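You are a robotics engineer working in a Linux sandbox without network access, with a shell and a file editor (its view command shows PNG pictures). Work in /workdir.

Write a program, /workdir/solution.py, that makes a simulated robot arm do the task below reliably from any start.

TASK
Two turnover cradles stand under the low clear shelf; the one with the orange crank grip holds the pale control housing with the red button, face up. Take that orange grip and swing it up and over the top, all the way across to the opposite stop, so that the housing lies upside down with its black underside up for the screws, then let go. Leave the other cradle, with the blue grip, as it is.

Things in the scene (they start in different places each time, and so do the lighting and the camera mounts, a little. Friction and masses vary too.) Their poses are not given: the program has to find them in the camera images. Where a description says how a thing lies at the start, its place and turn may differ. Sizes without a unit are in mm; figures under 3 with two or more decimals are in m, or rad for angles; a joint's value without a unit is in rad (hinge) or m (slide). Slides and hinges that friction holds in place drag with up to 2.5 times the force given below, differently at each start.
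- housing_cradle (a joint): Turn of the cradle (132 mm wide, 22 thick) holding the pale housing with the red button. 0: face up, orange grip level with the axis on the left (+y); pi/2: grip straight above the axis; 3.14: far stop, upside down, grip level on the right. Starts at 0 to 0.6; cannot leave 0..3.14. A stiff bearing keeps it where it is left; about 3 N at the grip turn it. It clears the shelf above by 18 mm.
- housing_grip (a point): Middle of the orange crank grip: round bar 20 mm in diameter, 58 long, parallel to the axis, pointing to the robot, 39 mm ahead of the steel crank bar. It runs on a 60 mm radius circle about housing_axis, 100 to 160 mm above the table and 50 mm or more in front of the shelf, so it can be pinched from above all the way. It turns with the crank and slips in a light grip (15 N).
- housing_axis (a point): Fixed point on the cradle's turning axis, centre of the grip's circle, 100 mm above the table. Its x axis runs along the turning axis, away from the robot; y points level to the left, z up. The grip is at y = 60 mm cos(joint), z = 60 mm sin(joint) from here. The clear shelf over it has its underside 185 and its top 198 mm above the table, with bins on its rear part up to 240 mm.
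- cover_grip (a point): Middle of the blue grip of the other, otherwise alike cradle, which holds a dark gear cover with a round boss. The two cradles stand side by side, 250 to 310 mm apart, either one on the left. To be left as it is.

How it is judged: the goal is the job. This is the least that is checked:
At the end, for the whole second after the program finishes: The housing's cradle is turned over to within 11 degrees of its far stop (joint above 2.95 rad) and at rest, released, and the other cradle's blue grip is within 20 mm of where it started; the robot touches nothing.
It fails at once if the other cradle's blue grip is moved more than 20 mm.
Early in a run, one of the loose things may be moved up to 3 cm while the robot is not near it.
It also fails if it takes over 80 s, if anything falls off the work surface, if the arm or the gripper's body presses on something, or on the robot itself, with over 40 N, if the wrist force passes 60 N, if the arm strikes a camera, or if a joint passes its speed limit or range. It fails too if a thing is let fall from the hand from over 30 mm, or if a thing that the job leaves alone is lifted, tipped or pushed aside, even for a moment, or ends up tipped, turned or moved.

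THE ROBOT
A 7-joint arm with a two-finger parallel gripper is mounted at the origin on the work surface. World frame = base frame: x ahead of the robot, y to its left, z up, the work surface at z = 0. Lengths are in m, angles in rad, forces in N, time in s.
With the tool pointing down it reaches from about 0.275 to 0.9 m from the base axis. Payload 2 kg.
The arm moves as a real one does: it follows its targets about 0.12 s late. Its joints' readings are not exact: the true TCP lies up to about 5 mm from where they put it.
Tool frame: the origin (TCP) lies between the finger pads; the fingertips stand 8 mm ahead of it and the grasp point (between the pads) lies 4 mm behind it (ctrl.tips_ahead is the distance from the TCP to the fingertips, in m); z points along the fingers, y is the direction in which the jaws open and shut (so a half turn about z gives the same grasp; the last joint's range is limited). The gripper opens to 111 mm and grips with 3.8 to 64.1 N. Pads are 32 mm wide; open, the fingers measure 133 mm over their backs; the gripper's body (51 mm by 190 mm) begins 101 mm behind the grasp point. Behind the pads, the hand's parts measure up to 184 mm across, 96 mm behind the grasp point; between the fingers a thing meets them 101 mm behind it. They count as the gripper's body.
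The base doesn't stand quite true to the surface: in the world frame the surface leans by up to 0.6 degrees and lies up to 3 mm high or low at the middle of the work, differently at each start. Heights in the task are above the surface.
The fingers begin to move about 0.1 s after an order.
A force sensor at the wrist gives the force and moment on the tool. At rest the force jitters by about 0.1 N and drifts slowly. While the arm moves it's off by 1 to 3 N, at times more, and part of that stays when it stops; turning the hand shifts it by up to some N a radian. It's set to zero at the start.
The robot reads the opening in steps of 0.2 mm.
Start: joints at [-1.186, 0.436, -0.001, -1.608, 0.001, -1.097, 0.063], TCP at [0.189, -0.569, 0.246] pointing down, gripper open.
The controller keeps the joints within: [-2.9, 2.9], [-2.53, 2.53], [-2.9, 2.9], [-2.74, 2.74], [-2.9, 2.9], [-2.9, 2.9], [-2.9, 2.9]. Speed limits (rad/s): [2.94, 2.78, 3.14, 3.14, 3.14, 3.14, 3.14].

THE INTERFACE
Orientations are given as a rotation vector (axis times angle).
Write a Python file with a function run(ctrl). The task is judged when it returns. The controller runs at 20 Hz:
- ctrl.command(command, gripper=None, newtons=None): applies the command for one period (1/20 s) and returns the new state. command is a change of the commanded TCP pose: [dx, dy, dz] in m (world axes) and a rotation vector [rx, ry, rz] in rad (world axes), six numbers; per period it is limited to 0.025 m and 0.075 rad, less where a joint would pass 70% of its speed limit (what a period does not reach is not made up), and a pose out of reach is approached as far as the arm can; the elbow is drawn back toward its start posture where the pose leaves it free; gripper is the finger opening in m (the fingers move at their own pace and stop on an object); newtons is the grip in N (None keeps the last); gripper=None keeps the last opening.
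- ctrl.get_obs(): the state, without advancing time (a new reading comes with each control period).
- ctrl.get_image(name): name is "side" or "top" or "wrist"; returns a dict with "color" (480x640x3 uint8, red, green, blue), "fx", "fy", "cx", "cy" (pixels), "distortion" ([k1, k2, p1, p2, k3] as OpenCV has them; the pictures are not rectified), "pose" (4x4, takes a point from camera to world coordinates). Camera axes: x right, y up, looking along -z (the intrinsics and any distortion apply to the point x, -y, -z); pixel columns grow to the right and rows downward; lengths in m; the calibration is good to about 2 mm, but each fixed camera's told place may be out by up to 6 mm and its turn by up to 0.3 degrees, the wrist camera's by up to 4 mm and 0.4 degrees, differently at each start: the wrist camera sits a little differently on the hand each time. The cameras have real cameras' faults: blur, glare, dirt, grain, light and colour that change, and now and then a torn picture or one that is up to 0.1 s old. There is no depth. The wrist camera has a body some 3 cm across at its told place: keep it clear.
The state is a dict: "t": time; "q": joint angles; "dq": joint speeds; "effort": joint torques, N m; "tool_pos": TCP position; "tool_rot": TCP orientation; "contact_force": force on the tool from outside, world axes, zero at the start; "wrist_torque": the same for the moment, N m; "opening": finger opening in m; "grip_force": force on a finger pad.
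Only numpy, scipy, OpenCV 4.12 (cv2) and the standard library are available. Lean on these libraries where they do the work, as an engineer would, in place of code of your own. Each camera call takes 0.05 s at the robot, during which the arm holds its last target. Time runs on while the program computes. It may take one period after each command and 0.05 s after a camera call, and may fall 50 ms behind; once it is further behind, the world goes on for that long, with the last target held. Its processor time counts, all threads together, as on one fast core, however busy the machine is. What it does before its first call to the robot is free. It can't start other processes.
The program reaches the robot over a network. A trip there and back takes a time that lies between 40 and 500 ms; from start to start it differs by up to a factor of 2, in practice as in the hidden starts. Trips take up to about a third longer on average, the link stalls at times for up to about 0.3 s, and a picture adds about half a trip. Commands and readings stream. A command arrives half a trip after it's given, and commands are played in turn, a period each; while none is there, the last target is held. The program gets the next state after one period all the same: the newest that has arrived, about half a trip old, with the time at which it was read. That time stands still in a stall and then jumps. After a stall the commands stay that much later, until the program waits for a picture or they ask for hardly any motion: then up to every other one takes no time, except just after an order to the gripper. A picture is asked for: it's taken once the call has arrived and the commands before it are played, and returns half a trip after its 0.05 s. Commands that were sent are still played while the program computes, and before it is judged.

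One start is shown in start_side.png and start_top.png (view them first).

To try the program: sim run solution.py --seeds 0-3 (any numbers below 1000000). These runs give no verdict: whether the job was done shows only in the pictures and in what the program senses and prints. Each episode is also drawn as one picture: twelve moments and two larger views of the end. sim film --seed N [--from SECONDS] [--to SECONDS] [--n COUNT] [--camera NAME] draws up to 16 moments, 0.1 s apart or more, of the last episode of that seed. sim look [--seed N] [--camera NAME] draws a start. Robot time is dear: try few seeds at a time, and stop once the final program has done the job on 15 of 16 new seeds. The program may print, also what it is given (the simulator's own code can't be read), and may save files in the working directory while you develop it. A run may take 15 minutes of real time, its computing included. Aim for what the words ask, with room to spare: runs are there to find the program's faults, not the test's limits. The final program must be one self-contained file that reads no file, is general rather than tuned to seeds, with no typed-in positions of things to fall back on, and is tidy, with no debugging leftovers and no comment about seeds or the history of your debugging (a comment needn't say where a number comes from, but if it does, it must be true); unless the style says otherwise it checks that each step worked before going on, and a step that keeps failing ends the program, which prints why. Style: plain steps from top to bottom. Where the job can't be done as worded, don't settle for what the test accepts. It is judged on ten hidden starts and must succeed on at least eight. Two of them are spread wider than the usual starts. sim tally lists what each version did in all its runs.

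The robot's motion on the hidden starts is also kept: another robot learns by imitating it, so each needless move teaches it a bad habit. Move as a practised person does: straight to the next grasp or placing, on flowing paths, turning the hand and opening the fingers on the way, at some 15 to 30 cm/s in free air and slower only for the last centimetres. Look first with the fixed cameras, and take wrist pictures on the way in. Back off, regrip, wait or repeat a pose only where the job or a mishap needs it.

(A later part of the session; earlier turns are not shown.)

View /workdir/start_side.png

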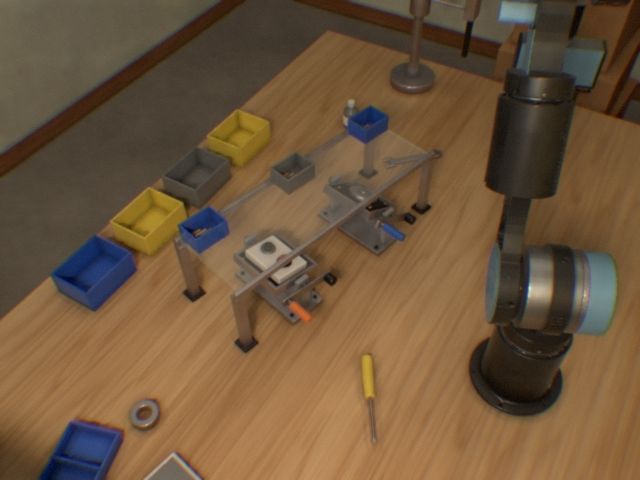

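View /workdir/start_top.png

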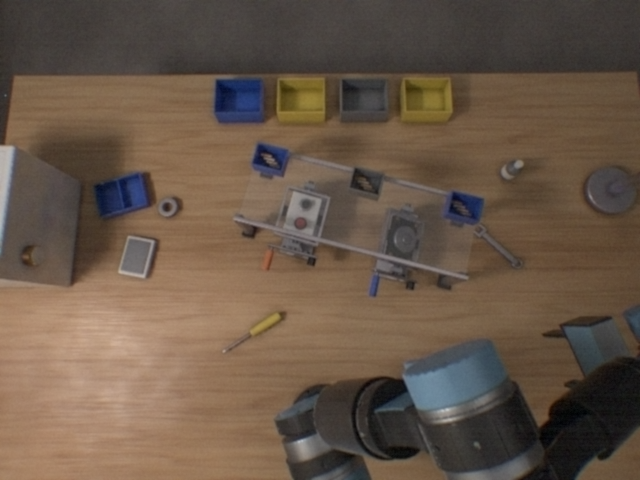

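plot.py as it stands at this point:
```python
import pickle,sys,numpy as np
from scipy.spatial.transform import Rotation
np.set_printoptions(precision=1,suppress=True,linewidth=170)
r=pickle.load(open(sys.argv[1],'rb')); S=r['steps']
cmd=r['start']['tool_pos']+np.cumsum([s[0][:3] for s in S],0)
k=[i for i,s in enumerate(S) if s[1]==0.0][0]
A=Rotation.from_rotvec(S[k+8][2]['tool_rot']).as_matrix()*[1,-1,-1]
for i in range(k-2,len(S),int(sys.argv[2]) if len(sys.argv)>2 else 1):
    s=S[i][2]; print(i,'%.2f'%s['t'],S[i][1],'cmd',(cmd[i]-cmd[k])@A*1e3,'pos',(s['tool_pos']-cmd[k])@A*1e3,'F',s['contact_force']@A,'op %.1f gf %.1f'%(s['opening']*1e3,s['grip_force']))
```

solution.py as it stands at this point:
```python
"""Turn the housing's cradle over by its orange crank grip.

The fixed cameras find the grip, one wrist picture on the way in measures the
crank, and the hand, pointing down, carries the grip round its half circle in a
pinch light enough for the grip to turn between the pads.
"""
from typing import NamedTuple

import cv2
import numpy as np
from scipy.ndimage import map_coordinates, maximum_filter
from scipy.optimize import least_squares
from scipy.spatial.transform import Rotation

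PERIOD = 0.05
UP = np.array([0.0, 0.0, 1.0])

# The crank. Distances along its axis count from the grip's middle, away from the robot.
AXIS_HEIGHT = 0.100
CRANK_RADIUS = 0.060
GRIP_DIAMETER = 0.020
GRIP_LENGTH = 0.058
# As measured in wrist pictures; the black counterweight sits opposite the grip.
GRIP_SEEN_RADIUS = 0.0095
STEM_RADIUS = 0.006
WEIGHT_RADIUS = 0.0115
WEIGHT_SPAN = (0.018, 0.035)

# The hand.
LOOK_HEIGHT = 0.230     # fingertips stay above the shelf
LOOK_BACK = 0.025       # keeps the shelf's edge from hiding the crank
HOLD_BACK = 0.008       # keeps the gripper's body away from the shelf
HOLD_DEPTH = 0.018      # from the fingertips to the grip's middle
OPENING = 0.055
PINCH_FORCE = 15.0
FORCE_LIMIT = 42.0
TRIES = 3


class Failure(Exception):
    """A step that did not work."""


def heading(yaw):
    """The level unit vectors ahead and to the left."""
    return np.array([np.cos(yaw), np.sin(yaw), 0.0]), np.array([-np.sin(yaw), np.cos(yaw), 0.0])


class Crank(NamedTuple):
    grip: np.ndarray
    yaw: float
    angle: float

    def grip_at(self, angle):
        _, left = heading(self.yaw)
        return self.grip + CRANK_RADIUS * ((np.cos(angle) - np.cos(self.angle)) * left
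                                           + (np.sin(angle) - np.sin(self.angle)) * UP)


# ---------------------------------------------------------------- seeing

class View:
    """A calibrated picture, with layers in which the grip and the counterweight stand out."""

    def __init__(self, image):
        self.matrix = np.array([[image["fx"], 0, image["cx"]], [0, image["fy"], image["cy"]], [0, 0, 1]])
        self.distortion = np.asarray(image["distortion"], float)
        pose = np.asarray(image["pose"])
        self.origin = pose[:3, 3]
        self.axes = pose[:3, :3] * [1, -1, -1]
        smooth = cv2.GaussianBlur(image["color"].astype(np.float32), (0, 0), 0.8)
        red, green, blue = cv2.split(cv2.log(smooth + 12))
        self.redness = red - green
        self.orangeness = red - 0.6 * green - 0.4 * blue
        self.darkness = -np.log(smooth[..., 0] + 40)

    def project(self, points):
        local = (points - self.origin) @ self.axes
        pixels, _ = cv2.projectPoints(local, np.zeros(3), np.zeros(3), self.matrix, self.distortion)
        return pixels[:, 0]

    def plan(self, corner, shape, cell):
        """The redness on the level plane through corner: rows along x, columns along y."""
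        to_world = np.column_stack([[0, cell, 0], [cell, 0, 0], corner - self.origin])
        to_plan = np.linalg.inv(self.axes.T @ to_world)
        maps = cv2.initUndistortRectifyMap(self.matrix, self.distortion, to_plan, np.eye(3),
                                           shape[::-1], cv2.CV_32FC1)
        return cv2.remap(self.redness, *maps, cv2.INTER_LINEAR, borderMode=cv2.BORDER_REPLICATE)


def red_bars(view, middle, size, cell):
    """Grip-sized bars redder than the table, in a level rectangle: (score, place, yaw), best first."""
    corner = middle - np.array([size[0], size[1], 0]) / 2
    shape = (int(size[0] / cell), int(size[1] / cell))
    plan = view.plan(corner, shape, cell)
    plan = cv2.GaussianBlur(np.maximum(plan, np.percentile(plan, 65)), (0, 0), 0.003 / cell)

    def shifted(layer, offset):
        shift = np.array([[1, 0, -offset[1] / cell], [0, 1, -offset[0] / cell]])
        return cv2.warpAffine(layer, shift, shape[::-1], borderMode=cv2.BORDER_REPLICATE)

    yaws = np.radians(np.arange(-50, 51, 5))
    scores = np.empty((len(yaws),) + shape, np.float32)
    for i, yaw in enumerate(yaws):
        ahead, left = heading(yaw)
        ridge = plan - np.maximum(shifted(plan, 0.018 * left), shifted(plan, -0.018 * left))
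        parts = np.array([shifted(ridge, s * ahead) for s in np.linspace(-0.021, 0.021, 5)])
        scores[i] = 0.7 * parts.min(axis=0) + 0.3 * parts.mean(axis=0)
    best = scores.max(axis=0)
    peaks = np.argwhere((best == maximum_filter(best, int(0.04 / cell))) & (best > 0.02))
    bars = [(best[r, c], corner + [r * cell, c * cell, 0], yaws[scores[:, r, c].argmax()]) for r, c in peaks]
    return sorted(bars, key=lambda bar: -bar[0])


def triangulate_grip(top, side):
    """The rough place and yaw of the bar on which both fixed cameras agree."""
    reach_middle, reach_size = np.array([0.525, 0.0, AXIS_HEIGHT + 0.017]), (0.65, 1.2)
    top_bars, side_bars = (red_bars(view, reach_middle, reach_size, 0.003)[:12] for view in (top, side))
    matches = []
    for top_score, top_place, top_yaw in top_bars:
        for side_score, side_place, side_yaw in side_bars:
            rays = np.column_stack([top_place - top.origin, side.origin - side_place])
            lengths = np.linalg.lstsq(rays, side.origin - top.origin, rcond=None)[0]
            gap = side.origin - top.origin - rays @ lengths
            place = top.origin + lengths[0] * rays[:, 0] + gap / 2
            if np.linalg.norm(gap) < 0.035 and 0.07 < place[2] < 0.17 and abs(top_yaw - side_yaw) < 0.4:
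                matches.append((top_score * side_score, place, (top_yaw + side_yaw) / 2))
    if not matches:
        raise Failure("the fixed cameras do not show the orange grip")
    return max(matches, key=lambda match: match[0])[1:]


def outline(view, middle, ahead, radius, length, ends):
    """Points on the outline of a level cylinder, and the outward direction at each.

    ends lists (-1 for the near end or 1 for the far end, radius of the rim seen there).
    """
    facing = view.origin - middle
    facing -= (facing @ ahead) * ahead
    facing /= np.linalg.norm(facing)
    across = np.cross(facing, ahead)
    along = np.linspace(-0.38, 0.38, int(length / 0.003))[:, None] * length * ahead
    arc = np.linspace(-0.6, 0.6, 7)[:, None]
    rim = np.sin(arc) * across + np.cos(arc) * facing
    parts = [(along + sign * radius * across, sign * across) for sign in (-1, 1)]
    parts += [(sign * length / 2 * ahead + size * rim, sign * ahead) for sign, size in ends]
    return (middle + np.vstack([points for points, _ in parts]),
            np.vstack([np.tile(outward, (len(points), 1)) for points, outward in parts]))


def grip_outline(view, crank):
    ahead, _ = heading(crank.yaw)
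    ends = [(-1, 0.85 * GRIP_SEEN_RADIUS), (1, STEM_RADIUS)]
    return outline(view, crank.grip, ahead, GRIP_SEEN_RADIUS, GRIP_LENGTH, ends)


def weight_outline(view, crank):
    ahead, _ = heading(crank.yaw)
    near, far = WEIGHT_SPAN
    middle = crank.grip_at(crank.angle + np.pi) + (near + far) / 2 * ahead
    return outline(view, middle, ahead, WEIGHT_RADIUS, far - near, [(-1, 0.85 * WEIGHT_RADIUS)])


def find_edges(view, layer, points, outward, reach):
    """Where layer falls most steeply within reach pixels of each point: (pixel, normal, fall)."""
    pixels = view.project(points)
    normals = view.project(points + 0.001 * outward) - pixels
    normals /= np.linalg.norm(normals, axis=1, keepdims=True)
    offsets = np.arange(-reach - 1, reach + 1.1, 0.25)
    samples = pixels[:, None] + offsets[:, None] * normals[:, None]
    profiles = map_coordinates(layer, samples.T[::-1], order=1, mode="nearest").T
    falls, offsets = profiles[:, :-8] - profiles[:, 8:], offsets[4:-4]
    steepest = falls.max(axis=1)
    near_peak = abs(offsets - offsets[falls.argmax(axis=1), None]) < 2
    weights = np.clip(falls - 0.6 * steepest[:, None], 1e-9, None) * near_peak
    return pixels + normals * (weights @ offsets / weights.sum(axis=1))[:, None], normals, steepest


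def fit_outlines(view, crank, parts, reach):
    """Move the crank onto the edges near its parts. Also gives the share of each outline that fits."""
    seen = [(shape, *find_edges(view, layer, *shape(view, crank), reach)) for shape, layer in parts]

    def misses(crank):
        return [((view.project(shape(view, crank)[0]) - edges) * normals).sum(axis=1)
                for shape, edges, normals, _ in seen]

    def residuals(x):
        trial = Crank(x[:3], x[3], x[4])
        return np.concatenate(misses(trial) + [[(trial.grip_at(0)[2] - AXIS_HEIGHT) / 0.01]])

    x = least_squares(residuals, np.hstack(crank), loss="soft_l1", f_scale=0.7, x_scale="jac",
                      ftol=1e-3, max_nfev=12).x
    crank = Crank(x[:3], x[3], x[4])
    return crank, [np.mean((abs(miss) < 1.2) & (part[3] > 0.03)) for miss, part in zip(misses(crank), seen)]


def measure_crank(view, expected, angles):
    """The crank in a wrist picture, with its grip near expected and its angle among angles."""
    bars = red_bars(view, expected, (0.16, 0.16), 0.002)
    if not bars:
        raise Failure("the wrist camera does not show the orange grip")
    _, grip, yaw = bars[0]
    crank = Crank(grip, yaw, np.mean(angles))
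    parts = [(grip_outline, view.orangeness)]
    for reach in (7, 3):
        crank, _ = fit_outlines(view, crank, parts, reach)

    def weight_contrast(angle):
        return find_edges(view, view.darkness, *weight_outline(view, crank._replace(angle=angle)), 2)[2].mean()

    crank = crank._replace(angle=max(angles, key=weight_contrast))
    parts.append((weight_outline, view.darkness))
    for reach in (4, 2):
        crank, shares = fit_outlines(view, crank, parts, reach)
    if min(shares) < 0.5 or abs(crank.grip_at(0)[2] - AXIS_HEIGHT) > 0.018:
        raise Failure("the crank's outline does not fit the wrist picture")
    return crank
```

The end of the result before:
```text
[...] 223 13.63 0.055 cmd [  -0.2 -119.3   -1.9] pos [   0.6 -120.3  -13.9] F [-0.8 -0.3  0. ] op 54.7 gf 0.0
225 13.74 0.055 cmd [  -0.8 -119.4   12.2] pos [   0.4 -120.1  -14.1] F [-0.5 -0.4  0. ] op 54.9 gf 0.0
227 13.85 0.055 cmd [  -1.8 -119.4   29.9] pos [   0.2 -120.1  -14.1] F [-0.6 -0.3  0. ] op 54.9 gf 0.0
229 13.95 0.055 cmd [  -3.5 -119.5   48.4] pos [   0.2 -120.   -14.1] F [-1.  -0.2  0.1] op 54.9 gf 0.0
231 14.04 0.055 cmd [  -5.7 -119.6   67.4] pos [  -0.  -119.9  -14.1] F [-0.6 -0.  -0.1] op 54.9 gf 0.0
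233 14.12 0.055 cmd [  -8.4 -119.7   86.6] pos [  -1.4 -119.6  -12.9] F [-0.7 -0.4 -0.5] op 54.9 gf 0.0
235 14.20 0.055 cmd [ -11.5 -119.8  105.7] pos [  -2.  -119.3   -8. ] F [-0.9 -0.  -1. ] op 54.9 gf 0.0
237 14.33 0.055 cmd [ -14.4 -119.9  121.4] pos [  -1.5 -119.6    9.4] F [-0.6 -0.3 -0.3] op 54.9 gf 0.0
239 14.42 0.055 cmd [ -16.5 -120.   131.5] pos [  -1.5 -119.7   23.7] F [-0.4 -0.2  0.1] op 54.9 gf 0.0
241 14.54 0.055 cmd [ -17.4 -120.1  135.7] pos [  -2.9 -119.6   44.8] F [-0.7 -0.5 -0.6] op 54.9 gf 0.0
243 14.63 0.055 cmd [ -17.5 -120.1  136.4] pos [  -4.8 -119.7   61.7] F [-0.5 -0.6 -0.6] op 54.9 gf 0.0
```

```bash
cd /workdir; python3 - <<'E'
s=open('percep.py').read()
s=s.replace('''HOLD_DEPTH = 0.018      # from the fingertips to the grip's middle
OPENING = 0.055
PINCH_FORCE = 15.0
FORCE_LIMIT = 42.0
TRIES = 3
''','''HOLD_DEPTH = 0.016      # from the fingertips to the grip's middle, once it has rolled
BASE_CLEARANCE = 0.33   # least distance from the base axis on the way in
OPENING = 0.055
PINCH_FORCE = 15.0
PRESS_SPEED = 0.025
PRESS_DEPTH = 0.007     # travel past the expected stop, taken up by the arm's give and by slip
STOP_FORCE = 12.0
JAM_FORCE = 38.0
TURNED_OVER = 3.04
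TRIES = 3
''')
s=s.replace('''class Crank(NamedTuple):
    grip''','''class Crank(NamedTuple):
    """The grip's middle, the direction of the axis and the cradle's turn."""

    grip''')
s=s.replace('''(np.sin(angle) - np.sin(self.angle)) * UP)
''','''(np.sin(angle) - np.sin(self.angle)) * UP)

    def turned_to(self, grip):
        """The same crank with its grip seen at a new place."""
        _, left = heading(self.yaw)
        spoke = grip - (self.grip_at(0) + self.grip_at(np.pi)) / 2
        return Crank(grip, self.yaw, np.pi / 2 - np.arctan2(spoke @ left, spoke @ UP))
''')
s=s[:s.index('def measure_crank')]
s+='''def measure_grip(view, expected):
    """The crank from its grip alone, in a wrist picture: the angle follows from the grip's height."""
    bars = red_bars(view, expected, (0.16, 0.16), 0.002)
    if not bars:
        raise Failure("the wrist camera does not show the orange grip")
    _, grip, yaw = bars[0]
    crank = Crank(grip, yaw, 0.3)
    for reach in (7, 4, 2):
        crank, (share,) = fit_outlines(view, crank, [(grip_outline, view.orangeness)], reach)
    if share < 0.7 or not -0.02 < crank.grip[2] - AXIS_HEIGHT < CRANK_RADIUS + 0.02:
        raise Failure("the grip's outline does not fit the wrist picture")
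    return crank


def measure_crank(view, expected):
    """The crank as it starts; the counterweight, where it shows clearly, sharpens angle and yaw."""
    from_grip = measure_grip(view, expected)

    def weight_contrast(crank):
        return find_edges(view, view.darkness, *weight_outline(view, crank), 2)[2].mean()

    crank = max((from_grip._replace(angle=angle) for angle in np.arange(-0.1, 0.8, 0.02)), key=weight_contrast)
    parts = [(grip_outline, view.orangeness), (weight_outline, view.darkness)]
    for reach in (4, 2):
        crank, shares = fit_outlines(view, crank, parts, reach)
    if min(shares) > 0.6 and abs(crank.angle - from_grip.angle) < 0.25:
        return crank
    return from_grip


def look(ctrl, cameras, measure, *args):
    """Measure something in new pictures, taking them again if they are no good."""
    for _ in range(TRIES):
        try:
            return measure(*(View(ctrl.get_image(name)) for name in cameras), *args)
        except Failure as failure:
            reason = failure
    raise reason


# ---------------------------------------------------------------- moving

def strides(length, speed, ramp, end_speed=0.0):
    """The share of a path covered after each period: ease in, cruise, ease out to end_speed."""
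    count = int(np.ceil(max(length / speed + ramp, 2 * ramp) / PERIOD))
    time = (np.arange(count) + 0.5) * PERIOD
    rise, fall = (np.sin(np.pi / 2 * np.minimum(t / ramp, 1)) ** 2 for t in (time, time[::-1]))
    pace = rise * (fall + (1 - fall) * end_speed / speed)
    return np.cumsum(pace) / pace.sum()


class Arm:
    """Keeps track of the commanded pose and streams paths to the controller."""

    def __init__(self, ctrl):
        self.ctrl = ctrl
        self.state = ctrl.get_obs()
        self.place = np.array(self.state["tool_pos"])
        self.turn = Rotation.from_rotvec(self.state["tool_rot"])

    def step(self, place, turn=None, opening=None):
        turn = self.turn if turn is None else turn
        change = np.r_[place - self.place, (turn * self.turn.inv()).as_rotvec()]
        self.state = self.ctrl.command(change, gripper=opening, newtons=PINCH_FORCE)
        self.place, self.turn = place, turn

    def wait_for(self, condition, seconds, opening=None):
        """Hold still until the state meets the condition; False if it does not in time."""
        for _ in range(round(seconds / PERIOD)):
            self.step(self.place, opening=opening)
            if condition(self.state):
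                return True
        return False

    def glide(self, via, goal, yaw, speed, ramp):
        """Move to goal on a curve that leans toward via, ending open and pointing down."""
        start, start_turn = self.place, self.turn
        twist = (Rotation.from_euler("xz", [np.pi, yaw]) * start_turn.inv()).as_rotvec()
        length = np.linalg.norm(via - start) + np.linalg.norm(goal - via)
        for s in strides(max(length, speed * np.linalg.norm(twist)), speed, ramp):
            place = (1 - s) ** 2 * start + 2 * s * (1 - s) * via + s ** 2 * goal
            self.step(place, Rotation.from_rotvec(s * twist) * start_turn, OPENING)


def look_place(grip, yaw):
    ahead, _ = heading(yaw)
    return np.r_[(grip - LOOK_BACK * ahead)[:2], LOOK_HEIGHT]


def roll_to_come(angle):
    """How far the grip has yet to roll toward the fingertips.

    While it rises, the turning grip would wedge against the pad that pushes it
    if it had to slide there, so the hand rises further and lets it roll. The
    rolling fades out around the top, where the grip slides freely.
    """
    fade_start, fade_end = np.radians([65, 105])
    fading = fade_end - np.clip(angle, fade_start, fade_end)
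    return GRIP_DIAMETER / 2 * (max(fade_start - angle, 0) + fading ** 2 / (2 * (fade_end - fade_start)))


def hold_place(arm, crank, angle):
    """Where the TCP is when it holds the grip at this angle."""
    ahead, _ = heading(crank.yaw)
    depth = HOLD_DEPTH + roll_to_come(angle) - arm.ctrl.tips_ahead
    return crank.grip_at(angle) - HOLD_BACK * ahead - depth * UP


def holds_grip(state):
    return abs(state["opening"] - GRIP_DIAMETER) < 0.005 and state["grip_force"] > PINCH_FORCE / 2


# ---------------------------------------------------------------- the steps

def approach(arm, grip, yaw):
    """Go to where the wrist camera sees the crank: straight, unless that passes too near the base."""
    goal = look_place(grip, yaw)
    line = np.linspace(arm.place, goal) * [1, 1, 0]
    nearest = min(line, key=np.linalg.norm)
    bulge = nearest * max(BASE_CLEARANCE / np.linalg.norm(nearest) - 1, 0)
    arm.glide((arm.place + goal) / 2 + 2 * bulge, goal, yaw, speed=0.28, ramp=0.7)


def pinch(arm, crank):
    """Come down over the grip and close on it. Gives how far to the left the grip drew the hand."""
    goal = hold_place(arm, crank, crank.angle)
    arm.glide(goal + 0.08 * UP, goal, crank.yaw, speed=0.20, ramp=0.5)
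    if not arm.wait_for(holds_grip, 2.5, opening=0.0):
        raise Failure("the fingers did not close on the grip")
    _, left = heading(crank.yaw)
    return (arm.state["tool_pos"] - goal) @ left * left


def swing(arm, crank, shift):
    """Carry the grip over the top to the height of the far stop."""
    sweep = np.pi - crank.angle
    path = strides(CRANK_RADIUS * sweep, speed=0.12, ramp=0.6, end_speed=PRESS_SPEED)
    for i, s in enumerate(path):
        arm.step(hold_place(arm, crank, crank.angle + s * sweep) + min((i + 1) / 6, 1) * shift)
        if np.linalg.norm(arm.state["contact_force"]) > JAM_FORCE:
            raise Failure("the crank jammed")
        if arm.state["opening"] < GRIP_DIAMETER / 2:
            raise Failure("the grip slipped out of the fingers")


def seat(arm):
    """Carry on slowly downward until the stop pushes back."""
    for _ in range(TRIES):
        for _ in range(round(PRESS_DEPTH / (PRESS_SPEED * PERIOD))):
            arm.step(arm.place - PRESS_SPEED * PERIOD * UP)
        if arm.wait_for(lambda state: state["contact_force"][2] > STOP_FORCE, 1.2):
            return
    raise Failure("the far stop was not felt")


def let_go(arm, yaw):
    """Open the fingers and rise clear. Gives about where the grip was left."""
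    if not arm.wait_for(lambda state: state["opening"] > GRIP_DIAMETER + 0.004, 2.5, opening=OPENING):
        raise Failure("the fingers did not open")
    ahead, _ = heading(yaw)
    grip = arm.place + HOLD_BACK * ahead + HOLD_DEPTH * UP
    arm.glide(arm.place + 0.07 * UP, look_place(grip, yaw), yaw, speed=0.22, ramp=0.45)
    return grip


def turn_over(ctrl):
    arm = Arm(ctrl)
    grip, yaw = look(ctrl, ("top", "side"), triangulate_grip)
    approach(arm, grip, yaw)
    crank = look(ctrl, ("wrist",), measure_crank, grip)
    for _ in range(TRIES):
        try:
            shift = pinch(arm, crank)
            swing(arm, crank, shift)
            seat(arm)
        except Failure as failure:
            print(f"Letting go to look again: {failure}.")
        grip = let_go(arm, crank.yaw)
        crank = crank.turned_to(look(ctrl, ("wrist",), measure_grip, grip).grip)
        if crank.angle > TURNED_OVER:
            print(f"Turned over and released: the crank is seen at {crank.angle:.2f} rad.")
            return
    raise Failure(f"the crank is still at {crank.angle:.2f} rad after {TRIES} tries")


def run(ctrl):
    try:
        turn_over(ctrl)
    except Failure as failure:
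        print(f"Stopped: {failure}.")
'''
open('solution.py','w').write(s)
E
cat solution.py wrap.py > ex3.py; sim run ex3.py --seeds 0-1; for f in $(ls data/run*|tail -2); do python3 plot.py $f 2; done
```

```text
seed 0: ran (19.05 s, 0.22 s of it while the program computed)
  peaks (forces smoothed over 0.04 s; joint_speed as a share of its limit): {'wrist_N': 37.7, 'joint_speed': 0.17}
  printed:
    Letting go to look again: the crank jammed.
    Turned over and released: the crank is seen at 3.13 rad.
    data/run_1799217639334509446.pkl
seed 1: ran (12.65 s, 0.26 s of it while the program computed)
  peaks (forces smoothed over 0.04 s; joint_speed as a share of its limit): {'wrist_N': 25.3, 'joint_speed': 0.16}
  printed:
    Turned over and released: the crank is seen at 3.20 rad.
    data/run_1799217633661266781.pkl
seed 0 drawn, picture: /workdir/pics/film_11_0.png
seed 1 drawn, picture: /workdir/pics/film_11_1.png
2 run
73 5.43 0.055 cmd [-0.   0.   0.1] pos [-2.6  1.7 53.6] F [ 0.5  0.4 -0.5] op 54.9 gf 0.0
75 5.55 0.0 cmd [0. 0. 0.] pos [-0.6  0.7 31.6] F [ 1.1  0.4 -0.3] op 54.9 gf 0.0
77 5.64 0.0 cmd [0. 0. 0.] pos [-0.5  0.6 17.5] F [ 0.8  0.9 -0.7] op 54.9 gf 0.0
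79 5.73 0.0 cmd [0. 0. 0.] pos [-0.3  0.4  6.7] F [ 0.1  1.3 -0.4] op 54.9 gf 0.0
81 5.83 0.0 cmd [0. 0. 0.] pos [-0.7  0.   0.5] F [ 0.2  0.6 -0.6] op 54.9 gf 0.0
83 5.94 0.0 cmd [0. 0. 0.] pos [-0.6 -0.  -0.3] F [0.2 0.9 0.1] op 54.9 gf 0.0
85 6.04 0.0 cmd [0. 0. 0.] pos [-0.7  0.   0. ] F [0.1 0.6 0.1] op 39.2 gf 0.0
87 6.14 0.0 cmd [0. 0. 0.] pos [-0.4 -1.9  0.7] F [ -0.4  -4.3 -12.3] op 18.9 gf 15.6
89 6.22 None cmd [-0.  -0.7  0.3] pos [-0.4 -2.   1. ] F [  0.6  -5.9 -11.4] op 18.9 gf 15.0
91 6.33 None cmd [-0.  -2.1  2. ] pos [-0.4 -2.   1. ] F [  0.6  -6.6 -11.8] op 18.9 gf 15.0
93 6.44 None cmd [-0.  -4.9  6.4] pos [-0.4 -2.   1. ] F [-0.  -6.4 -9.9] op 18.9 gf 15.0
95 6.55 None cmd [-0.  -9.1 13.4] pos [-0.4 -2.   1. ] F [-0.1 -6.4 -9.9] op 18.9 gf 15.0
97 6.64 None cmd [ -0.  -15.8  22. ] pos [-0.4 -2.   1. ] F [ -0.1  -5.2 -10.5] op 18.9 gf 15.0
99 6.73 None cmd [ -0.1 -24.7  30.4] pos [-0.4 -2.2  1.4] F [  0.1  -3.6 -10. ] op 18.9 gf 15.0
101 6.85 None cmd [ -0.1 -35.   37.2] pos [-0.4 -3.2  3.4] F [  1.1  -1.7 -10.5] op 18.9 gf 15.0
103 6.94 None cmd [ -0.1 -46.   41.5] pos [-0.4 -5.5  7.9] F [  1.2  -2.6 -11.7] op 18.9 gf 15.0
105 7.00 None cmd [ -0.1 -57.3  43.1] pos [-0.3 -8.1 12.3] F [  1.2  -3.7 -13.2] op 18.9 gf 15.0
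107 7.14 None cmd [ -0.1 -68.6  42.1] pos [ -0.1 -18.6  25.2] F [  1.8  -4.5 -19.9] op 19.1 gf 16.2
109 7.25 None cmd [ -0.1 -79.4  38.6] pos [  0.1 -29.   33.7] F [  2.9  -4.9 -25.1] op 19.7 gf 15.3
111 7.34 None cmd [ -0.1 -89.4  33.1] pos [  0.2 -38.4  39. ] F [  3.4  -2.1 -24.5] op 19.9 gf 15.0
113 7.44 None cmd [ -0.1 -98.1  25.8] pos [  0.3 -48.4  42.9] F [  3.6   2.6 -22.5] op 19.9 gf 15.0
115 7.53 None cmd [  -0.1 -105.3   17. ] pos [  0.4 -58.1  44.6] F [ 0.7  7.8 -3.2] op 19.9 gf 15.0
117 7.62 None cmd [  -0.1 -110.5    7.6] pos [  0.6 -68.7  44.5] F [-2.2  7.9  5.9] op 19.9 gf 15.0
119 7.72 None cmd [  -0.1 -113.5   -0.9] pos [  0.7 -78.9  41.6] F [-0.2  7.4  6.3] op 19.9 gf 15.0
121 7.82 None cmd [  -0.1 -114.9   -7.7] pos [  0.8 -88.9  35.9] F [-0.6  7.3  6.5] op 19.9 gf 15.0
123 7.94 None cmd [  -0.1 -115.4  -12.3] pos [  0.9 -99.6  26.3] F [0.9 6.8 6.2] op 19.9 gf 15.0
125 8.04 None cmd [  -0.1 -115.6  -15.3] pos [   0.9 -106.2   17.2] F [-0.   7.3  5.3] op 19.9 gf 15.0
127 8.13 None cmd [  -0.1 -115.6  -17.7] pos [   0.9 -110.6    8.7] F [-0.3  7.8  5.7] op 19.9 gf 15.0
129 8.24 None cmd [  -0.1 -115.6  -20.2] pos [   0.9 -113.5   -0.3] F [-1.   7.5  5.8] op 19.9 gf 15.0
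131 8.33 None cmd [  -0.1 -115.6  -22.7] pos [   0.9 -114.7   -6. ] F [-0.6  6.4  6.4] op 19.9 gf 15.0
133 8.43 None cmd [  -0.1 -115.6  -24. ] pos [   0.9 -115.4  -10.2] F [-0.1  7.9  6.3] op 19.9 gf 15.0
135 8.55 None cmd [  -0.1 -115.6  -24. ] pos [   0.9 -115.7  -13.3] F [-0.6  7.7  6.9] op 19.9 gf 15.0
137 8.64 None cmd [  -0.1 -115.6  -24. ] pos [   0.9 -115.8  -15.3] F [-1.1  7.2  7. ] op 19.7 gf 15.0
139 8.74 None cmd [  -0.1 -115.6  -24. ] pos [   0.9 -115.9  -17.7] F [-0.7  6.8  6.9] op 19.7 gf 15.0
141 8.85 None cmd [  -0.1 -115.6  -24. ] pos [   0.9 -116.   -20.2] F [-0.4  6.7  7. ] op 19.7 gf 15.0
143 8.94 0.055 cmd [  -0.1 -115.6  -24. ] pos [   0.9 -116.   -20.7] F [-1.6  8.3 18.9] op 19.7 gf 14.9
145 9.04 0.055 cmd [  -0.1 -115.6  -24. ] pos [   0.9 -116.   -20.6] F [-0.5  7.5 14.6] op 19.7 gf 15.0
147 9.12 0.055 cmd [  -0.1 -115.6  -24. ] pos [   0.9 -116.   -20.6] F [-0.4  7.2 11.6] op 19.7 gf 15.0
149 9.20 0.055 cmd [  -0.1 -115.6  -24. ] pos [   0.9 -116.   -20.6] F [ 0.1  6.9 10.7] op 19.7 gf 15.0
151 9.30 0.055 cmd [  -0.1 -115.6  -24. ] pos [   0.9 -116.   -20.6] F [-0.2  7.2 11.9] op 19.7 gf 15.0
153 9.44 0.055 cmd [  -0.1 -115.6  -24. ] pos [   1.  -117.2  -20.9] F [-0.1  0.7  0.1] op 35.4 gf 0.0
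155 9.54 0.055 cmd [  -0.1 -115.6  -23.3] pos [   0.6 -117.6  -21.7] F [0.3 0.8 0.1] op 52.3 gf 0.0
157 9.64 0.055 cmd [  -0.1 -115.6  -18.2] pos [   0.6 -117.   -22.5] F [0.4 0.6 0.2] op 54.7 gf 0.0
159 9.75 0.055 cmd [  -0.4 -115.6   -6.4] pos [   0.3 -116.2  -23.1] F [0.3 0.8 0.6] op 54.9 gf 0.0
161 9.82 0.055 cmd [  -1.2 -115.6   11.5] pos [   0.2 -116.   -23.2] F [0.2 0.8 0.4] op 54.9 gf 0.0
163 9.93 0.055 cmd [  -2.8 -115.6   32. ] pos [   0.  -115.8  -23.3] F [0.3 1.  0.2] op 54.9 gf 0.0
165 10.02 0.055 cmd [  -5.1 -115.6   52.8] pos [  -0.5 -115.6  -23.2] F [ 0.3  0.9 -0.6] op 54.9 gf 0.0
167 10.14 0.055 cmd [  -8.  -115.6   73.9] pos [  -2.2 -114.8  -16.7] F [ 0.8  0.3 -0.7] op 54.9 gf 0.0
169 10.22 0.055 cmd [ -11.6 -115.6   94.4] pos [  -2.  -115.    -5.1] F [ 0.5  0.5 -0.5] op 54.9 gf 0.0
171 10.35 0.055 cmd [ -14.8 -115.6  110.5] pos [  -2.2 -115.4   19.5] F [0.7 0.2 0.2] op 54.9 gf 0.0
173 10.43 0.055 cmd [ -16.7 -115.6  119.5] pos [  -3.1 -115.4   35.7] F [0.4 0.7 0.4] op 54.9 gf 0.0
175 10.53 0.055 cmd [ -17.3 -115.6  122.2] pos [  -5.3 -115.3   57. ] F [ 0.2 -0.1 -0.2] op 54.9 gf 0.0
80 6.42 0.055 cmd [-0.  -0.   0.1] pos [-2.9  1.2 78.9] F [-1.5 -0.5 -0.6] op 54.9 gf 0.0
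82 6.52 0.0 cmd [0. 0. 0.] pos [-1.7  0.8 61. ] F [-1.4 -1.1 -0.5] op 54.9 gf 0.0
84 6.62 0.0 cmd [0. 0. 0.] pos [-0.7  0.4 41.7] F [-1.   0.1 -0. ] op 54.9 gf 0.0
86 6.69 0.0 cmd [0. 0. 0.] pos [-0.5  0.2 28. ] F [0.5 0.1 0. ] op 54.9 gf 0.0
88 6.83 0.0 cmd [0. 0. 0.] pos [-1.1  0.   8.9] F [-0.2 -0.2 -0.7] op 54.9 gf 0.0
90 6.94 0.0 cmd [0. 0. 0.] pos [-1.  -0.4  1.1] F [-0.9 -0.2 -0.5] op 54.9 gf 0.0
92 7.03 0.0 cmd [0. 0. 0.] pos [-0.7 -0.4  0.1] F [-0.6 -0.6 -0.1] op 54.9 gf 0.0
94 7.13 0.0 cmd [0. 0. 0.] pos [-0.7 -0.5  0.5] F [-1.2 -0.2  0.2] op 47.0 gf 0.0
96 7.22 0.0 cmd [0. 0. 0.] pos [-0.  -0.4  1. ] F [-2.1  9.4  0.8] op 23.7 gf 11.8
98 7.33 None cmd [-0.  -0.1  0.3] pos [-0.   2.2  1.2] F [-2.6 11.8 -6.1] op 18.9 gf 15.0
100 7.44 None cmd [-0.   0.1  2.2] pos [-0.   2.2  1.3] F [-2.8 10.4 -6.4] op 18.9 gf 15.0
102 7.53 None cmd [-0.   0.5  7.1] pos [-0.   2.2  1.3] F [-3.5 10.5 -4.3] op 18.9 gf 15.0
104 7.62 None cmd [-0.1  0.7 15.5] pos [-0.   2.2  1.3] F [-3.3 10.4 -4.9] op 18.9 gf 15.0
106 7.73 None cmd [-0.1 -0.2 26.7] pos [-0.   2.2  1.3] F [-3.1 10.5 -4.4] op 18.9 gf 15.0
108 7.84 None cmd [-0.1 -3.3 39.2] pos [-0.   2.2  1.3] F [-3.  10.5 -4.9] op 18.9 gf 15.0
110 7.92 None cmd [-0.2 -8.4 51.3] pos [-0.   2.2  1.4] F [-2.5 10.5 -6.7] op 18.9 gf 15.0
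112 8.00 None cmd [ -0.2 -15.3  62.2] pos [-0.   2.1  1.9] F [-2.   9.8 -6.9] op 18.9 gf 15.0
114 8.13 None cmd [ -0.3 -23.7  71.7] pos [-0.1  1.9  5.5] F [-0.2  5.6 -8.4] op 18.9 gf 15.0
116 8.22 None cmd [ -0.3 -33.5  79.4] pos [-0.1  1.3 11.2] F [ 0.5  0.9 -9.1] op 18.9 gf 15.0
118 8.33 None cmd [ -0.4 -44.2  85. ] pos [-0.1 -1.6 23.8] F [  3.5 -12.2 -14.4] op 18.9 gf 15.0
120 8.43 None cmd [ -0.4 -55.4  87.9] pos [-0.4 -6.7 36.4] F [  5.6 -27.  -27.7] op 19.1 gf 15.0
122 8.54 0.055 cmd [ -0.4 -55.4  87.9] pos [ -1.5 -12.4  49.5] F [  3.5 -18.9 -27.6] op 18.9 gf 15.0
124 8.64 0.055 cmd [ -0.4 -55.4  87.9] pos [ -2.2 -17.6  60.4] F [  2.1 -15.6 -27.9] op 18.9 gf 15.0
126 8.72 0.055 cmd [ -0.4 -55.4  87.9] pos [ -2.5 -22.8  67.7] F [  1.9 -11.6 -27.4] op 18.9 gf 15.0
128 8.82 0.055 cmd [ -0.4 -55.4  87.9] pos [ -2.6 -31.6  76.7] F [  1.   -6.4 -28.8] op 18.9 gf 15.0
130 8.94 0.055 cmd [ -0.4 -55.4  87.9] pos [ -2.6 -42.8  83.4] F [  2.9  -4.8 -38.4] op 19.3 gf 16.8
132 9.03 0.055 cmd [ -0.4 -55.4  87.9] pos [ -2.5 -51.4  86.6] F [  1.3  -0.1 -28. ] op 19.7 gf 15.0
134 9.14 0.055 cmd [ -0.4 -55.4  88. ] pos [ -0.4 -56.4  89.3] F [-0.2 -0.4  0.4] op 35.6 gf 0.0
136 9.23 0.055 cmd [ -0.4 -55.4  91.8] pos [  0.9 -56.6  90.1] F [-0.8 -0.4 -0. ] op 51.7 gf 0.0
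138 9.32 0.055 cmd [ -0.7 -55.4 103.8] pos [  0.7 -55.7  90.1] F [-0.8 -0.   0.1] op 54.5 gf 0.0
140 9.43 0.055 cmd [ -1.9 -55.4 122.9] pos [  0.2 -55.4  89.6] F [-0.7 -0.3  0. ] op 54.9 gf 0.0
142 9.53 0.055 cmd [ -4.8 -55.4 142.6] pos [  0.  -55.5  89.1] F [-0.5 -0.3 -0.3] op 54.9 gf 0.0
144 9.60 0.055 cmd [ -9.3 -55.5 156.7] pos [ -0.1 -55.7  88.8] F [-0.6 -0.4  0.1] op 54.9 gf 0.0
146 9.68 0.055 cmd [-13.8 -55.5 163.7] pos [ -0.1 -55.8  88.7] F [-0.8 -0.7 -0. ] op 54.9 gf 0.0
148 9.84 0.055 cmd [-16.7 -55.5 166.2] pos [ -1.1 -55.9  90.8] F [-0.6 -0.3 -0.6] op 54.9 gf 0.0
150 9.92 0.055 cmd [-17.6 -55.4 166.7] pos [ -1.9 -55.8  97. ] F [-0.9 -0.  -1.5] op 54.9 gf 0.0
152 10.80 0.055 cmd [-17.6 -55.4 166.7] pos [-17.4 -55.8 167.2] F [-0.7 -0.2 -0.1] op 54.9 gf 0.0
154 10.93 0.055 cmd [-16.8 -55.4 166.8] pos [-17.4 -55.9 167.2] F [-0.6 -0.3 -0.1] op 54.9 gf 0.0
156 11.04 0.055 cmd [-13.9 -55.3 166.5] pos [-17.4 -55.9 167.2] F [-0.8 -0.2  0. ] op 54.9 gf 0.0
158 11.09 0.055 cmd [ -9.  -55.1 164.2] pos [-17.4 -55.9 167.2] F [-0.7 -0.   0.1] op 54.9 gf 0.0
160 11.23 0.055 cmd [ -3.3 -54.9 157.3] pos [-17.5 -55.9 167.1] F [-0.7 -0.  -0.1] op 54.9 gf 0.0
162 11.31 0.055 cmd [  1.5 -54.7 144.5] pos [-17.5 -55.9 167.1] F [-0.8 -0.2 -0.2] op 54.9 gf 0.0
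164 11.42 0.055 cmd [  4.6 -54.6 126.9] pos [-17.7 -56.1 167.2] F [-0.7 -0.6 -0.1] op 54.9 gf 0.0
166 11.53 0.055 cmd [  6.1 -54.6 108.8] pos [-17.4 -56.2 167.5] F [-1.1 -0.3 -0.3] op 54.9 gf 0.0
168 11.63 0.055 cmd [  6.6 -54.5  95.6] pos [-14.3 -56.1 167.7] F [-1.2 -0.6  0.9] op 54.9 gf 0.0
170 11.73 0.055 cmd [  6.6 -54.5  89.6] pos [ -9.4 -55.7 165.7] F [-0.3 -0.6  0.7] op 54.9 gf 0.0
172 11.80 0.055 cmd [  6.6 -54.5  88.7] pos [ -5.2 -55.5 161.9] F [-0.6 -0.1  1. ] op 54.9 gf 0.0
174 11.93 0.0 cmd [  6.6 -54.5  88.7] pos [  2.6 -55.5 146.8] F [ 0.7 -0.6  0.8] op 54.9 gf 0.0
176 12.04 0.0 cmd [  6.6 -54.5  88.7] pos [  5.9 -55.3 127.9] F [-0.7 -0.4 -0.1] op 54.9 gf 0.0
178 12.10 0.0 cmd [  6.6 -54.5  88.7] pos [  6.6 -55.3 116.9] F [-0.6 -0.4 -0.6] op 54.9 gf 0.0
180 12.23 0.0 cmd [  6.6 -54.5  88.7] pos [  6.2 -55.4  96.2] F [-0.8 -0.1 -0.5] op 54.9 gf 0.0
182 12.32 0.0 cmd [  6.6 -54.5  88.7] pos [  5.9 -55.3  89.4] F [-1.1  0.2 -0.8] op 54.9 gf 0.0
184 12.43 0.0 cmd [  6.6 -54.5  88.7] pos [  6.6 -55.1  88.5] F [-0.9  0.  -0.4] op 54.9 gf 0.0
186 12.53 0.0 cmd [  6.6 -54.5  88.7] pos [  7.2 -54.9  89.4] F [-0.7  0.3  0.2] op 37.0 gf 0.0
188 12.62 0.0 cmd [  6.6 -54.5  88.7] pos [  7.3 -54.6  89.9] F [-0.5 -0.7 -0.6] op 19.7 gf 14.4
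190 12.74 None cmd [  6.6 -54.8  88.8] pos [  7.3 -54.6  89.9] F [ 0.5  0.8 -6.2] op 19.7 gf 15.0
192 12.83 None cmd [  6.6 -56.4  89. ] pos [  7.3 -54.6  89.9] F [ 1.2  0.9 -9. ] op 19.7 gf 15.0
194 12.92 None cmd [  6.6 -60.4  89.3] pos [  7.3 -54.6  89.9] F [ 1.7  1.4 -6. ] op 19.7 gf 15.0
196 13.00 None cmd [  6.6 -67.2  89. ] pos [  7.3 -54.6  89.9] F [ 1.7  2.1 -1.7] op 19.7 gf 15.0
198 13.14 None cmd [  6.6 -76.2  87.1] pos [  7.3 -54.7  89.8] F [0.7 3.1 1.5] op 19.7 gf 15.0
200 13.22 None cmd [  6.6 -86.   83.2] pos [  7.3 -54.7  89.8] F [0.4 3.4 2.9] op 19.7 gf 15.0
202 13.34 None cmd [  6.6 -95.1  77.5] pos [  7.2 -54.7  89.8] F [0.1 5.7 4.3] op 19.7 gf 15.0
204 13.44 None cmd [   6.6 -103.1   70.2] pos [  7.2 -55.   89.8] F [-0.1  8.9  2.9] op 19.7 gf 15.0
206 13.47 None cmd [   6.7 -109.6   61.7] pos [  7.2 -55.5  89.9] F [-0.5  9.5  5.5] op 19.7 gf 15.0
208 13.62 None cmd [   6.7 -114.3   52.6] pos [  7.3 -62.9  90.4] F [-0.8  9.4  9. ] op 19.7 gf 15.0
210 13.72 None cmd [   6.7 -117.    44.4] pos [  7.4 -71.7  89.1] F [-0.9  8.8  8.7] op 19.7 gf 15.0
212 13.83 None cmd [   6.7 -118.2   38. ] pos [  7.5 -82.7  85.3] F [-1.3  6.9  8. ] op 19.7 gf 15.0
214 13.93 None cmd [   6.8 -118.7   33.6] pos [  7.6 -92.5  79.9] F [-1.7  6.5  7.6] op 19.7 gf 15.0
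216 14.03 None cmd [   6.8 -118.8   30.8] pos [   7.8 -100.3   73.4] F [-1.1  6.4  7.1] op 19.7 gf 15.0
218 14.10 None cmd [   6.8 -118.8   28.4] pos [   7.8 -105.9   67.2] F [-0.6  7.   8. ] op 19.7 gf 15.0
220 14.18 None cmd [   6.8 -118.8   25.9] pos [   7.8 -111.2   59.8] F [0.3 7.4 7.1] op 19.9 gf 15.0
222 14.32 None cmd [   6.8 -118.8   23.4] pos [   7.8 -116.2   48.1] F [0.6 8.1 7.3] op 19.9 gf 15.0
224 14.40 None cmd [   6.8 -118.8   22.1] pos [   7.8 -117.5   42. ] F [1.6 7.4 7.4] op 19.9 gf 15.0
226 14.53 None cmd [   6.8 -118.8   22.1] pos [   7.9 -118.4   35.9] F [0.8 7.5 8.4] op 19.9 gf 15.0
228 14.62 None cmd [   6.8 -118.8   22.1] pos [   7.9 -118.6   33.1] F [0.7 6.6 8.2] op 19.7 gf 15.0
230 14.73 None cmd [   6.8 -118.8   22.1] pos [   7.9 -118.8   30.4] F [0.2 6.3 8.6] op 19.7 gf 15.0
232 14.82 None cmd [   6.8 -118.8   22.1] pos [   7.9 -118.8   28.3] F [-0.   6.3  8.9] op 19.7 gf 15.0
234 14.89 None cmd [   6.8 -118.8   22.1] pos [   7.9 -118.8   26.6] F [ 0.1  6.4 12.5] op 19.7 gf 15.0
236 15.04 0.055 cmd [   6.8 -118.8   22.1] pos [   8.  -118.8   24.6] F [-2.2  7.8 22.7] op 19.5 gf 14.2
238 15.11 0.055 cmd [   6.8 -118.8   22.1] pos [   8.  -118.8   24.4] F [-1.8  7.6 21.9] op 19.5 gf 13.9
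240 15.23 0.055 cmd [   6.8 -118.8   22.1] pos [   8.  -118.8   24.4] F [-1.9  6.6 22.5] op 19.5 gf 13.9
242 15.33 0.055 cmd [   6.8 -118.8   22.1] pos [   8.  -118.8   24.4] F [-2.1  6.6 22.6] op 19.5 gf 13.9
244 15.43 0.055 cmd [   6.8 -118.8   22.1] pos [   8.  -118.8   24.4] F [-2.1  6.1 22.8] op 19.5 gf 13.9
246 15.51 0.055 cmd [   6.8 -118.8   22.1] pos [   8.  -118.8   24.4] F [-2.3  5.7 22.5] op 19.5 gf 13.9
248 15.62 0.055 cmd [   6.8 -118.8   22.2] pos [   7.6 -119.1   23.7] F [-0.4 -0.7  0.1] op 31.2 gf 0.0
250 15.73 0.055 cmd [   6.8 -118.8   24.7] pos [   6.7 -119.2   22.9] F [-0.4  0.1  0.1] op 52.3 gf 0.0
252 15.83 0.055 cmd [   6.7 -118.8   33. ] pos [   6.8 -119.3   22.8] F [-0.5  0.1  0.2] op 54.7 gf 0.0
254 15.93 0.055 cmd [   6.1 -118.8   48. ] pos [   6.9 -119.3   22.8] F [-0.4  0.2  0.2] op 54.9 gf 0.0
256 16.00 0.055 cmd [   4.9 -118.9   67.6] pos [   7.  -119.3   22.8] F [-0.5  0.1  0.1] op 54.9 gf 0.0
258 16.11 0.055 cmd [   2.9 -118.9   88.1] pos [   7.  -119.2   22.8] F [-0.6  0.  -0.2] op 54.9 gf 0.0
260 16.24 0.055 cmd [   0.2 -118.9  108.8] pos [   6.9 -119.4   22.8] F [-0.7 -0.1  0.1] op 54.9 gf 0.0
262 16.34 0.055 cmd [  -3.1 -118.9  129.6] pos [   5.7 -119.5   23.7] F [-0.6 -0.6 -0.6] op 54.9 gf 0.0
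264 16.40 0.055 cmd [  -6.7 -118.9  148.1] pos [   4.6 -119.4   26.5] F [-1.5 -0.7 -1. ] op 54.9 gf 0.0
266 16.50 0.055 cmd [  -9.3 -118.9  160.5] pos [   4.6 -119.6   37.7] F [-0.5 -0.1 -0.9] op 54.9 gf 0.0
268 16.63 0.055 cmd [ -10.5 -118.9  165.9] pos [   4.4 -119.5   62.1] F [-0.5  0.1 -0.5] op 54.9 gf 0.0
270 16.73 0.055 cmd [ -10.7 -118.9  166.7] pos [   3.2 -119.5   83.3] F [-0.7  0.6  0.4] op 54.9 gf 0.0
```

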